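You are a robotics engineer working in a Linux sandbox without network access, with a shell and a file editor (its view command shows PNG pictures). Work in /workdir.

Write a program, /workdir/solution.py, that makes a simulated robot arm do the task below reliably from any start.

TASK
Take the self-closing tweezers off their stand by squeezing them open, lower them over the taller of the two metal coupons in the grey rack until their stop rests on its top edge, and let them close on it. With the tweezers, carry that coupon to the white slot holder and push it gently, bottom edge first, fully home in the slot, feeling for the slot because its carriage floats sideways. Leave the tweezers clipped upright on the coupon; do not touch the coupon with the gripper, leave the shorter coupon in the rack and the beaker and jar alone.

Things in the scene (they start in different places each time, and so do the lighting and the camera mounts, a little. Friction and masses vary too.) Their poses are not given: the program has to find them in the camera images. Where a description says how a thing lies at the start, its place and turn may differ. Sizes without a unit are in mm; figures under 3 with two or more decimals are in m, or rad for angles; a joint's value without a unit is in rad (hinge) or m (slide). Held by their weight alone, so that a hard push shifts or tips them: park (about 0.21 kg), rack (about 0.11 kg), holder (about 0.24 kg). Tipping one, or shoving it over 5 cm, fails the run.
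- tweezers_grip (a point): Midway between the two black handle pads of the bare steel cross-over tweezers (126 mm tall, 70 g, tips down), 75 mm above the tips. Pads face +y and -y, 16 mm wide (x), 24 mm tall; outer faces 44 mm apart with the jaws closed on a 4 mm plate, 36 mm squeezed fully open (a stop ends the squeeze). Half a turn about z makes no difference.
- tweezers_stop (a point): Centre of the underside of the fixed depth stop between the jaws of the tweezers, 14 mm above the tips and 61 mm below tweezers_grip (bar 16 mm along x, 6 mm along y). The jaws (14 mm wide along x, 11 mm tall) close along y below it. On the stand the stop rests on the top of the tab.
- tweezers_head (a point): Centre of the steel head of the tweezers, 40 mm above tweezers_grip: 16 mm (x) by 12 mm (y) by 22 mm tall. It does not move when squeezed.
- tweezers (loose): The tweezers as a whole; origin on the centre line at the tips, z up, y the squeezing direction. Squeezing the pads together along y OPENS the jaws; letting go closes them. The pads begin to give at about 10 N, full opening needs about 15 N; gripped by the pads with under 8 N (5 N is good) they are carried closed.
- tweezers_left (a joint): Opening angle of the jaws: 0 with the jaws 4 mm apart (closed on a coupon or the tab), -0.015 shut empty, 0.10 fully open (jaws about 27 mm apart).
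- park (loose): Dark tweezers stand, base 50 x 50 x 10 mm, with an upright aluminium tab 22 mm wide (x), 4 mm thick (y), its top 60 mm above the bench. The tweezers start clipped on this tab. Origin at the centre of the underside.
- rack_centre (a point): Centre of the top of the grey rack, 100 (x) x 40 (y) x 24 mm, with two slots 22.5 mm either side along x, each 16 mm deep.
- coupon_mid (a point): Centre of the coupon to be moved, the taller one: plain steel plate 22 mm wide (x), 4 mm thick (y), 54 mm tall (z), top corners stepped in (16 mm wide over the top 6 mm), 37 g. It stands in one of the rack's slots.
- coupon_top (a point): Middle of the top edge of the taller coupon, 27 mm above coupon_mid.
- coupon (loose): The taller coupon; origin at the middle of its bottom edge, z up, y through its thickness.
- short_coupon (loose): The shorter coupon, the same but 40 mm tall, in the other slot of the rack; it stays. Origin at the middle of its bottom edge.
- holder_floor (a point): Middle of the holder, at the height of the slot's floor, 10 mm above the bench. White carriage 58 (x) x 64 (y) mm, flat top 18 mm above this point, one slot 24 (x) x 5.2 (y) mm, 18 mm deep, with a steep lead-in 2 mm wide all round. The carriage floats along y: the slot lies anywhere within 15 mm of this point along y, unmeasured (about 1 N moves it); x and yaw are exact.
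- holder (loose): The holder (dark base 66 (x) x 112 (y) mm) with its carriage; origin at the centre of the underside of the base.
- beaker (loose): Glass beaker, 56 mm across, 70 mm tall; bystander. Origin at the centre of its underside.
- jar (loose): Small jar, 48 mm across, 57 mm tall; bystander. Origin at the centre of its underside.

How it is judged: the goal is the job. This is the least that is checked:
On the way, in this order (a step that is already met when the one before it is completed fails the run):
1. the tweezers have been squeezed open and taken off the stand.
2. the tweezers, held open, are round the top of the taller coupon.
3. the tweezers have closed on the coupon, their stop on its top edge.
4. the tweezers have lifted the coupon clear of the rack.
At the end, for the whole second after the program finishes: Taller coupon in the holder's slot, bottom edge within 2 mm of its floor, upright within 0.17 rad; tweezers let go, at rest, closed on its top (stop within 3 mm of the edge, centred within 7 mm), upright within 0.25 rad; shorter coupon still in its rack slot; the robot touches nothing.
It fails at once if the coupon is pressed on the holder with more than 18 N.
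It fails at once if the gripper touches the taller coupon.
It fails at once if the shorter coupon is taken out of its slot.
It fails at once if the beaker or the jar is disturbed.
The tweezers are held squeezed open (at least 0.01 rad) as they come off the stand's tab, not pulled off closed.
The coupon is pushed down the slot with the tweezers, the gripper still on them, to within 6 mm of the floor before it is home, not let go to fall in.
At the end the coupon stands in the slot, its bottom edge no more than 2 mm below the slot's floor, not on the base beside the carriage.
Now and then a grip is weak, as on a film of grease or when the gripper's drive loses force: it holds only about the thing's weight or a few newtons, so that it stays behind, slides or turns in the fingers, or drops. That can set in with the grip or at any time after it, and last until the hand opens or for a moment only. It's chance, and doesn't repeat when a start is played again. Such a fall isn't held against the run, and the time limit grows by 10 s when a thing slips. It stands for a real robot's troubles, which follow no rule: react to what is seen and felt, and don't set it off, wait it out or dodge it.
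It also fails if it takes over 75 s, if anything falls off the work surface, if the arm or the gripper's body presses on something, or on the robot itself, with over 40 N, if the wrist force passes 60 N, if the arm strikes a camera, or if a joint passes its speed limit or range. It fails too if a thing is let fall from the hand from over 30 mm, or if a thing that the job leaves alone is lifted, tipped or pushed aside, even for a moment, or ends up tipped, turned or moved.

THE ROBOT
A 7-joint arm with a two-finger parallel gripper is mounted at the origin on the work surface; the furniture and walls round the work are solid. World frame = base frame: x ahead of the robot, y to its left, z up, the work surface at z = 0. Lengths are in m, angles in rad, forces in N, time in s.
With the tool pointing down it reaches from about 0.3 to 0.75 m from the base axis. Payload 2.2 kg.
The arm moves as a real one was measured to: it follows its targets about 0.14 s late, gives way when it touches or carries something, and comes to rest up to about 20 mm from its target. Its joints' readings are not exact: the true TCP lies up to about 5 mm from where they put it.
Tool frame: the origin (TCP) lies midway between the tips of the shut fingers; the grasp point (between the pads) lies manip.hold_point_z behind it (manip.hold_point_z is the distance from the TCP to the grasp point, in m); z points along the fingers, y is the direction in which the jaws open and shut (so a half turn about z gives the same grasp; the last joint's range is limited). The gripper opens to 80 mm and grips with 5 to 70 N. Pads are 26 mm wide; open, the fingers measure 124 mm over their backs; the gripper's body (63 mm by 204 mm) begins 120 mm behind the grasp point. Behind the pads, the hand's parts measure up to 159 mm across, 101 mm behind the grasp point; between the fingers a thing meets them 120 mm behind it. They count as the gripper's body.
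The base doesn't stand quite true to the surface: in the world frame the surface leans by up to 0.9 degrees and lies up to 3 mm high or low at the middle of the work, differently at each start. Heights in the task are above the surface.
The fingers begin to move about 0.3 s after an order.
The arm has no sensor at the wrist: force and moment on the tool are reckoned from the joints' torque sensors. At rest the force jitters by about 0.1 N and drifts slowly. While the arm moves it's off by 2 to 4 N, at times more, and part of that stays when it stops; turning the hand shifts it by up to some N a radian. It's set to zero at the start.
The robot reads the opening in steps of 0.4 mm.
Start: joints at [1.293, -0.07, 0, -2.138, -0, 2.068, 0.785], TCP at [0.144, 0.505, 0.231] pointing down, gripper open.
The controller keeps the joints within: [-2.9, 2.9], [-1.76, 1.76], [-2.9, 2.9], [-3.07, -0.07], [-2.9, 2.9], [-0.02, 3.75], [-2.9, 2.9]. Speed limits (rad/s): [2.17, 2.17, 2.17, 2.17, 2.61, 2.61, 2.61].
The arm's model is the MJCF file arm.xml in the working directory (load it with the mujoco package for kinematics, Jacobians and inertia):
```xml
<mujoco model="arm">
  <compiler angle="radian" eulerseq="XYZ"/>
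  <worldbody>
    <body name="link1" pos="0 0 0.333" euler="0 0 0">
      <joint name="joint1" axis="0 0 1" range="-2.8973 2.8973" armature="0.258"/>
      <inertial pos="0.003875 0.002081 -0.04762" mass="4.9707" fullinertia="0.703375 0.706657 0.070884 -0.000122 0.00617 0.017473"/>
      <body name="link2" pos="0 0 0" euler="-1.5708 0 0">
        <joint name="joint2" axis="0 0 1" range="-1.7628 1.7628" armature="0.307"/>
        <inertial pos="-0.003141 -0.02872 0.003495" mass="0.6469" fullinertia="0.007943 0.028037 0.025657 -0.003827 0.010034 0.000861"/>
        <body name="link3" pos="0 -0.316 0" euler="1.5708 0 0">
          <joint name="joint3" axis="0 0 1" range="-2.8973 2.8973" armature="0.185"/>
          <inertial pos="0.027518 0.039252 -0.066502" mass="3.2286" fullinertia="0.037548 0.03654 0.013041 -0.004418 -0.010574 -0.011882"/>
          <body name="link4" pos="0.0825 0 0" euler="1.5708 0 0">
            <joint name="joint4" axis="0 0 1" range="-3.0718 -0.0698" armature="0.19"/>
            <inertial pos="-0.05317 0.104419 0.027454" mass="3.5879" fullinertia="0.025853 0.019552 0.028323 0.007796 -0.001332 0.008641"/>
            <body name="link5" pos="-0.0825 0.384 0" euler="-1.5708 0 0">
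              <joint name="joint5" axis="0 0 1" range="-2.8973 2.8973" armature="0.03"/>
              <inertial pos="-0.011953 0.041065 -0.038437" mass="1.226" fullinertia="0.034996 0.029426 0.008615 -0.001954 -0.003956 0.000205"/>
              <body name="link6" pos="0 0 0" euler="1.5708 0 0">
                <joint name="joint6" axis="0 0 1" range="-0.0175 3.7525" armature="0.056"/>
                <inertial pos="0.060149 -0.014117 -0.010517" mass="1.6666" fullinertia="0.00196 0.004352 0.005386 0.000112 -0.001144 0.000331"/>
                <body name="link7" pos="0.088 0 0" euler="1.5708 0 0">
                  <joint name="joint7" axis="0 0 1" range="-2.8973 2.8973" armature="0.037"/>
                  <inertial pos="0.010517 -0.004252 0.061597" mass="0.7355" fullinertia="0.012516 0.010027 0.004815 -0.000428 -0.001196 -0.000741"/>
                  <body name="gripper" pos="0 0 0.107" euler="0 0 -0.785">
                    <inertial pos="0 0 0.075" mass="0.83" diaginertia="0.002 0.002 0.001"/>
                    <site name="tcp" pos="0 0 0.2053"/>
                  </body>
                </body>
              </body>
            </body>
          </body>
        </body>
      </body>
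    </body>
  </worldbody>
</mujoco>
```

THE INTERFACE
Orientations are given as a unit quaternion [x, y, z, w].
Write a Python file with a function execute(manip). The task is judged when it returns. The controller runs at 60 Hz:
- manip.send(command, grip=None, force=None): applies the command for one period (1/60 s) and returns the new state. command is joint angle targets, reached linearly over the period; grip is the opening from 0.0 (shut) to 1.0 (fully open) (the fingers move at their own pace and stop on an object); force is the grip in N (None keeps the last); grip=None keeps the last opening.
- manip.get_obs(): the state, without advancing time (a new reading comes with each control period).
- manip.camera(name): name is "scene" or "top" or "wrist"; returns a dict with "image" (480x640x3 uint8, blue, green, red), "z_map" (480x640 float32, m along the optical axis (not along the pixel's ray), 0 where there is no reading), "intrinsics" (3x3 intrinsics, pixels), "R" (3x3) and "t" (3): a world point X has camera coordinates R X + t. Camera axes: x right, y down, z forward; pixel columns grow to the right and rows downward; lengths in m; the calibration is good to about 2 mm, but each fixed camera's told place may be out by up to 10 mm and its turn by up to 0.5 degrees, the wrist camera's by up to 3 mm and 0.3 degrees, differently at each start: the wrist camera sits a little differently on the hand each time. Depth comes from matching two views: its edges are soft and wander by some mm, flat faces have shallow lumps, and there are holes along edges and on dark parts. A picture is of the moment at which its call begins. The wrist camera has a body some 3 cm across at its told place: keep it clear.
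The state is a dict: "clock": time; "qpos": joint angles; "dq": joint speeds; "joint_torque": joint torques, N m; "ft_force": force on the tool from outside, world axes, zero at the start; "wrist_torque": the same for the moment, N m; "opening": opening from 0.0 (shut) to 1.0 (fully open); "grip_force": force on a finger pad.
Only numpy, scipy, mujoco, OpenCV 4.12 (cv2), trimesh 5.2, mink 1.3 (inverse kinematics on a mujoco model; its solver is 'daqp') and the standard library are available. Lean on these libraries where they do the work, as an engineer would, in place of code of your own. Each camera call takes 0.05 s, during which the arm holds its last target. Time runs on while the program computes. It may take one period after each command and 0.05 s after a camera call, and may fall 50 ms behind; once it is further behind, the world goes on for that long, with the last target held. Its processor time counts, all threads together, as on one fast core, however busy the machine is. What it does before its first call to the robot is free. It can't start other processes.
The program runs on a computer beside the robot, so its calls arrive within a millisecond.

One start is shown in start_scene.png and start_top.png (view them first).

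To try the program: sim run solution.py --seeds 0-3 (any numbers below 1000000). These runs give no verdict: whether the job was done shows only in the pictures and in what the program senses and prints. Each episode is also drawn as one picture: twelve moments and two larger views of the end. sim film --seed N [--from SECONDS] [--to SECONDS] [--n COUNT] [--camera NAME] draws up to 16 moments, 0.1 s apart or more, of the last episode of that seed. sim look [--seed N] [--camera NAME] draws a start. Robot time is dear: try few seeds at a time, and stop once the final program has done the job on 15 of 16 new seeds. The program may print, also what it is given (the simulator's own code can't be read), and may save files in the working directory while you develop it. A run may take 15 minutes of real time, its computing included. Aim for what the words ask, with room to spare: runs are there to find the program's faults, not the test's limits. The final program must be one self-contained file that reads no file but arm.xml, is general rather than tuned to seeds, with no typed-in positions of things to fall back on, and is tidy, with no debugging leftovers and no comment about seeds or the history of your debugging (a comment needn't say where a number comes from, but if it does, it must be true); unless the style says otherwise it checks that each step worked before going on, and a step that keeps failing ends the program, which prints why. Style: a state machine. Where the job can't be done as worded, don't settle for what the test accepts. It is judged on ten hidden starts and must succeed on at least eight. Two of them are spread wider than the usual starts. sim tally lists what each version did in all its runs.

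View /workdir/start_scene.png

View /workdir/start_top.png

```bash
cd /workdir; ls -la; sim --help; nproc; python --version
```

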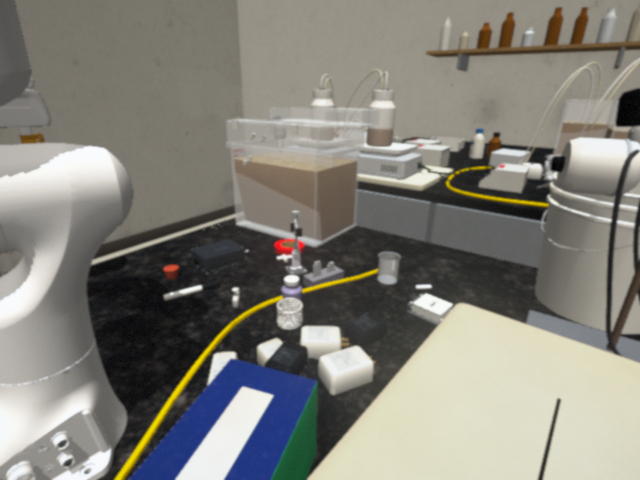

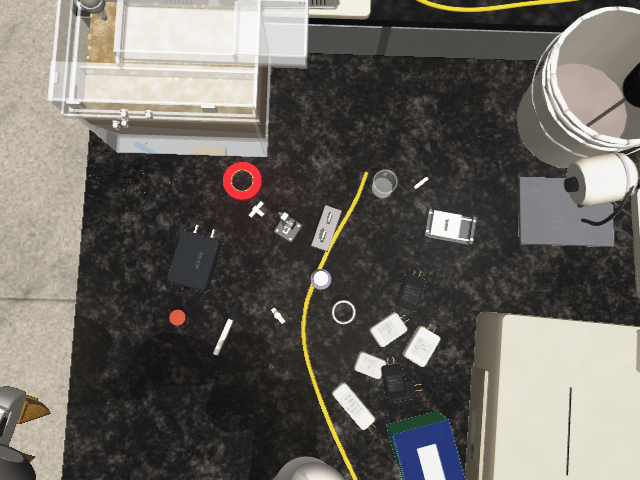

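```text
total 872
drwxr-xr-x  3 agent agent   4096 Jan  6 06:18 .
drwxr-xr-x 23 root  root    4096 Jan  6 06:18 ..
-rw-r--r--  1 agent agent   2533 Jan  1  1970 arm.xml
drwxr-xr-x  2 agent agent   4096 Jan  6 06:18 pics
-rw-r--r--  1 agent agent 422349 Jan  1  1970 start_scene.png
-rw-r--r--  1 agent agent 450130 Jan  1  1970 start_top.png
usage: sim [-h] {run,look,film,tally} ...

positional arguments:
  {run,look,film,tally}

options:
  -h, --help            show this help message and exit
4
Python 3.13.15
```

```bash
cd /workdir; ls pics; sim run --help; sim look --help; sim film --help; sim tally; for s in 1 2 3 4 5 6; do sim look --seed $s --camera top; done
```

```text
usage: sim run [-h] [--seeds SEEDS] [--film] program

positional arguments:
  program

options:
  -h, --help     show this help message and exit
  --seeds SEEDS
  --film
usage: sim look [-h] [--seed SEED] [--camera CAMERA]

options:
  -h, --help       show this help message and exit
  --seed SEED
  --camera CAMERA
usage: sim film [-h] [--seed SEED] [--from START] [--to STOP] [--n N]
                [--camera CAMERA]

options:
  -h, --help       show this help message and exit
  --seed SEED
  --from START
  --to STOP
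  --n N
  --camera CAMERA
no runs yet
picture: /workdir/pics/look_1.png
picture: /workdir/pics/look_2.png
picture: /workdir/pics/look_3.png
picture: /workdir/pics/look_4.png
picture: /workdir/pics/look_5.png
picture: /workdir/pics/look_6.png
```

```bash
cd /workdir; python -c "
import cv2,numpy as np
ims=[cv2.imread(f'pics/look_{i}.png') for i in range(1,7)]
print(ims[0].shape)
cv2.imwrite('m.png',np.vstack([np.hstack(ims[:3]),np.hstack(ims[3:])]))"; sim look --seed 1 --camera wrist
```

View /workdir/m.png

View /workdir/pics/look_1.png

```text
(480, 640, 3)
picture: /workdir/pics/look_7.png
```

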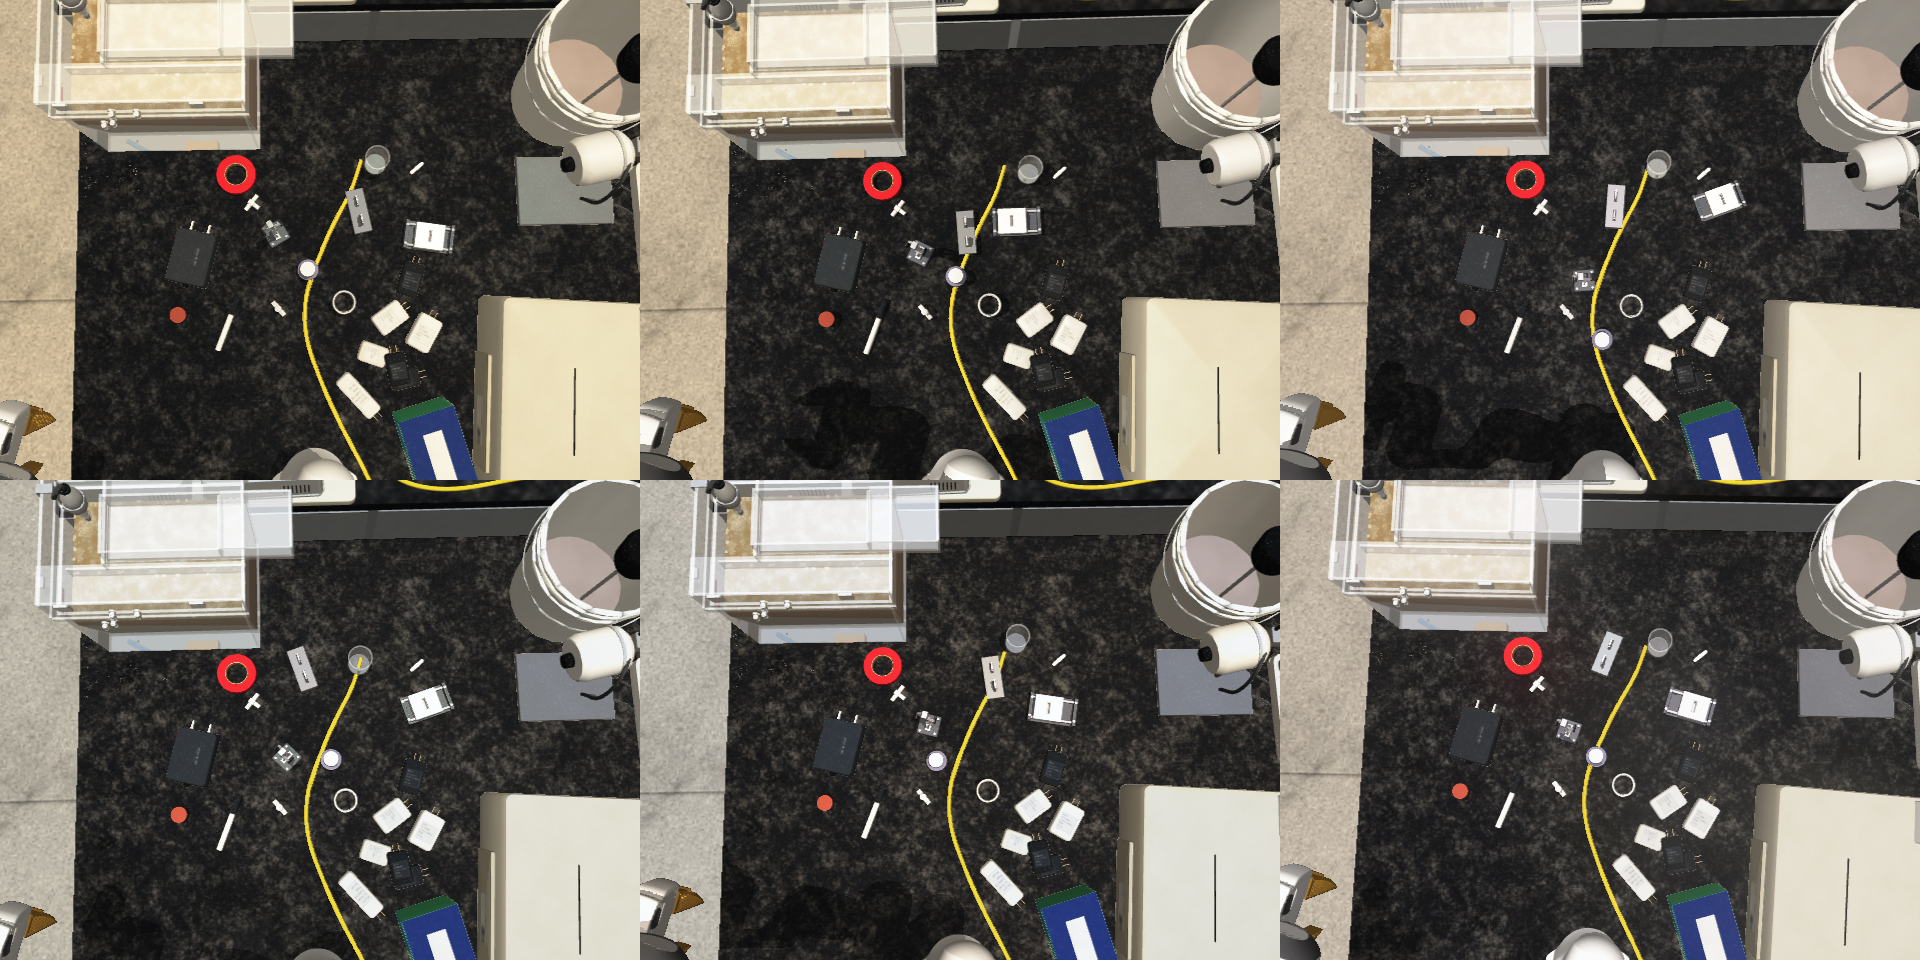

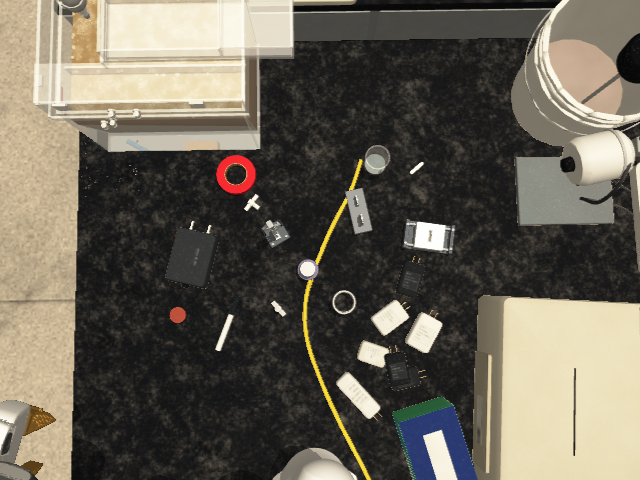

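View /workdir/pics/look_7.png

```bash
cd /workdir; mkdir -p d; cat > e0.py <<'E'
import numpy as np, pickle, time, mujoco, os
def execute(manip):
    m=mujoco.MjModel.from_xml_path('arm.xml'); d=mujoco.MjData(m)
    o=manip.get_obs(); print(o, manip.hold_point_z, dir(manip))
    d.qpos[:]=o['qpos']; mujoco.mj_forward(m,d)
    p=d.site_xpos[0]; R=d.site_xmat[0].reshape(3,3); print(p,R)
    cs={n:manip.camera(n) for n in ('top','scene','wrist')}
    for n,c in cs.items(): print(n,c['intrinsics'],c['R'],-c['R'].T@c['t'])
    c=cs['wrist']; print('rel',R.T@(-c['R'].T@c['t']-p), R.T@c['R'].T)
    pickle.dump(cs,open(f'd/s_{time.time_ns()}.pkl','wb'))
E
sim run e0.py --seeds 0-1; ls d
```

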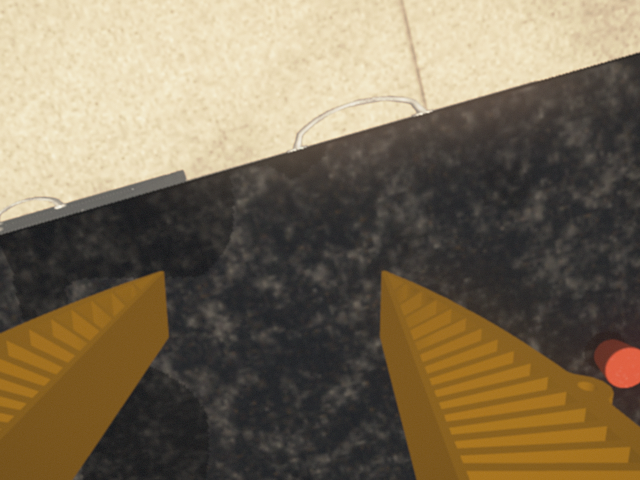

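```text
seed 0: ran (1.45 s)
  peaks (forces smoothed over 0.04 s; joint_speed as a share of its limit): {'wrist_N': 0.04, 'joint_speed': 0.0}
  printed:
    {'clock': 0.0, 'qpos': array([ 1.29299630e+00, -7.03777514e-02,  7.20956468e-06, -2.13929438e+00,
           -2.48900413e-07,  2.06778247e+00,  7.85007184e-01]), 'dq': array([-1.26632037e-03, -6.79966910e-04, -1.13288937e-03,  7.77668934e-05,
            5.27853765e-04,  1.79307657e-03,  1.48984034e-04]), 'joint_torque': array([-1.29785348e-01, -2.78683193e+01, -1.21365135e-01,  2.27939593e+01,
            5.40607724e-01,  2.44978998e+00, -1.36816211e-02]), 'ft_force': array([0., 0., 0.]), 'wrist_torque': array([-0.0033253 , -0.00215093, -0.00500178]), 'grip_force': 0.0, 'opening': 1.0017391304347827} 0.0189 ['Unreachable', '__class__', '__delattr__', '__dict__', '__dir__', '__doc__', '__eq__', '__format__', '__ge__', '__getattribute__', '__getstate__', '__gt__', '__hash__', '__init__', '__init_subclass__', '__le__', '__lt__', '__module__', '__ne__', '__new__', '__reduce__', '__reduce_ex__', '__repr__', '__setattr__', '__sizeof__', '__str__', '__subclasshook__', '__weakref__', 'camera', 'get_obs', 'hold_point_z', 'send']
    [0.14382466 0.50436847 0.23062865] [[ 2.74239884e-01  9.61661263e-01 -3.17373391e-04]
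     [ 9.61660647e-01 -2.74240068e-01 -1.08886808e-03]
     [-1.13415875e-03 -6.59444487e-06 -9.99999357e-01]]
    top [[616.8860891    0.         326.65081235]
     [  0.         616.8860891  238.49402856]
     [  0.           0.           1.        ]] [[-2.01947848e-04 -9.99977870e-01 -6.64974243e-03]
     [-9.91637328e-01  1.05844168e-03 -1.29051499e-01]
     [ 1.29055682e-01  6.56807114e-03 -9.91615597e-01]] [ 0.38649563 -0.02190714  1.42481878]
    scene [[362.98545275   0.         318.86636793]
     [  0.         362.98545275 239.55192833]
     [  0.           0.           1.        ]] [[ 0.56934733 -0.82109033 -0.04067303]
     [-0.31694947 -0.17358614 -0.93242205]
     [ 0.75854245  0.5437633  -0.35907495]] [-0.10238631 -0.50054404  0.41950821]
    wrist [[523.49654129   0.         321.94786941]
     [  0.         523.49654129 236.0267956 ]
     [  0.           0.           1.        ]] [[ 9.61811379e-01 -2.73712918e-01 -3.30538896e-04]
     [-2.65803699e-01 -9.34305686e-01  2.37531637e-01]
     [-6.53243018e-02 -2.28372773e-01 -9.71379747e-01]] [0.17932128 0.56731891 0.41589084]
    rel [ 0.07006143  0.01687097 -0.18534188] [[ 5.48474037e-04 -9.71648385e-01 -2.36429938e-01]
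     [ 9.99999797e-01  6.09367131e-04 -1.84480285e-04]
     [ 3.23322604e-04 -2.36429789e-01  9.71648522e-01]]
seed 1: ran (1.45 s)
  peaks (forces smoothed over 0.04 s; joint_speed as a share of its limit): {'wrist_N': 0.02, 'joint_speed': 0.0}
  printed:
    {'clock': 0.0, 'qpos': array([ 1.29300083e+00, -7.03767005e-02,  1.05414029e-06, -2.13930048e+00,
            1.20206466e-06,  2.06779073e+00,  7.84998308e-01]), 'dq': array([-0.00112049,  0.00036713,  0.00155786,  0.00116816,  0.00075647,
            0.00125696,  0.00070682]), 'joint_torque': array([-3.87887971e-01, -2.74800476e+01, -3.72644275e-01,  2.29500219e+01,
            5.93359955e-01,  2.50027782e+00, -1.43412097e-02]), 'ft_force': array([0., 0., 0.]), 'wrist_torque': array([ 0.00493581, -0.0112929 ,  0.00334112]), 'grip_force': 0.0, 'opening': 1.0017391304347827} 0.0189 ['Unreachable', '__class__', '__delattr__', '__dict__', '__dir__', '__doc__', '__eq__', '__format__', '__ge__', '__getattribute__', '__getstate__', '__gt__', '__hash__', '__init__', '__init_subclass__', '__le__', '__lt__', '__module__', '__ne__', '__new__', '__reduce__', '__reduce_ex__', '__repr__', '__setattr__', '__sizeof__', '__str__', '__subclasshook__', '__weakref__', 'camera', 'get_obs', 'hold_point_z', 'send']
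    [0.14382508 0.50436824 0.23062599] [[ 2.74233568e-01  9.61663064e-01 -3.18713366e-04]
     [ 9.61662449e-01 -2.74233753e-01 -1.08733105e-03]
     [-1.13304807e-03 -8.31200170e-06 -9.99999358e-01]]
    top [[616.8860891    0.         326.65081235]
     [  0.         616.8860891  238.49402856]
     [  0.           0.           1.        ]] [[-0.01903708 -0.99981409  0.00306036]
     [-0.9954962   0.01867037 -0.09294481]
     [ 0.0928704  -0.00481598 -0.99566656]] [ 0.39853126 -0.0180302   1.41612088]
    scene [[362.98545275   0.         318.86636793]
     [  0.         362.98545275 239.55192833]
     [  0.           0.           1.        ]] [[ 0.57596156 -0.81739474 -0.01158072]
     [-0.31057518 -0.20569272 -0.9280267 ]
     [ 0.75618208  0.5381044  -0.37233362]] [-0.07933565 -0.47712565  0.42744076]
    wrist [[523.49654129   0.         321.94786941]
     [  0.         523.49654129 236.0267956 ]
     [  0.           0.           1.        ]] [[ 9.61811518e-01 -2.73712431e-01 -3.30168484e-04]
     [-2.65803145e-01 -9.34305221e-01  2.37534086e-01]
     [-6.53245103e-02 -2.28375260e-01 -9.71379148e-01]] [0.17932098 0.56731786 0.41588954]
    rel [ 0.07006054  0.01687064 -0.18534319] [[ 5.42411616e-04 -9.71647530e-01 -2.36433466e-01]
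     [ 9.99999801e-01  6.02985366e-04 -1.83889925e-04]
     [ 3.21242112e-04 -2.36433320e-01  9.71647664e-01]]
2 run
s_1799216443175574891.pkl
s_1799216445493891253.pkl
```

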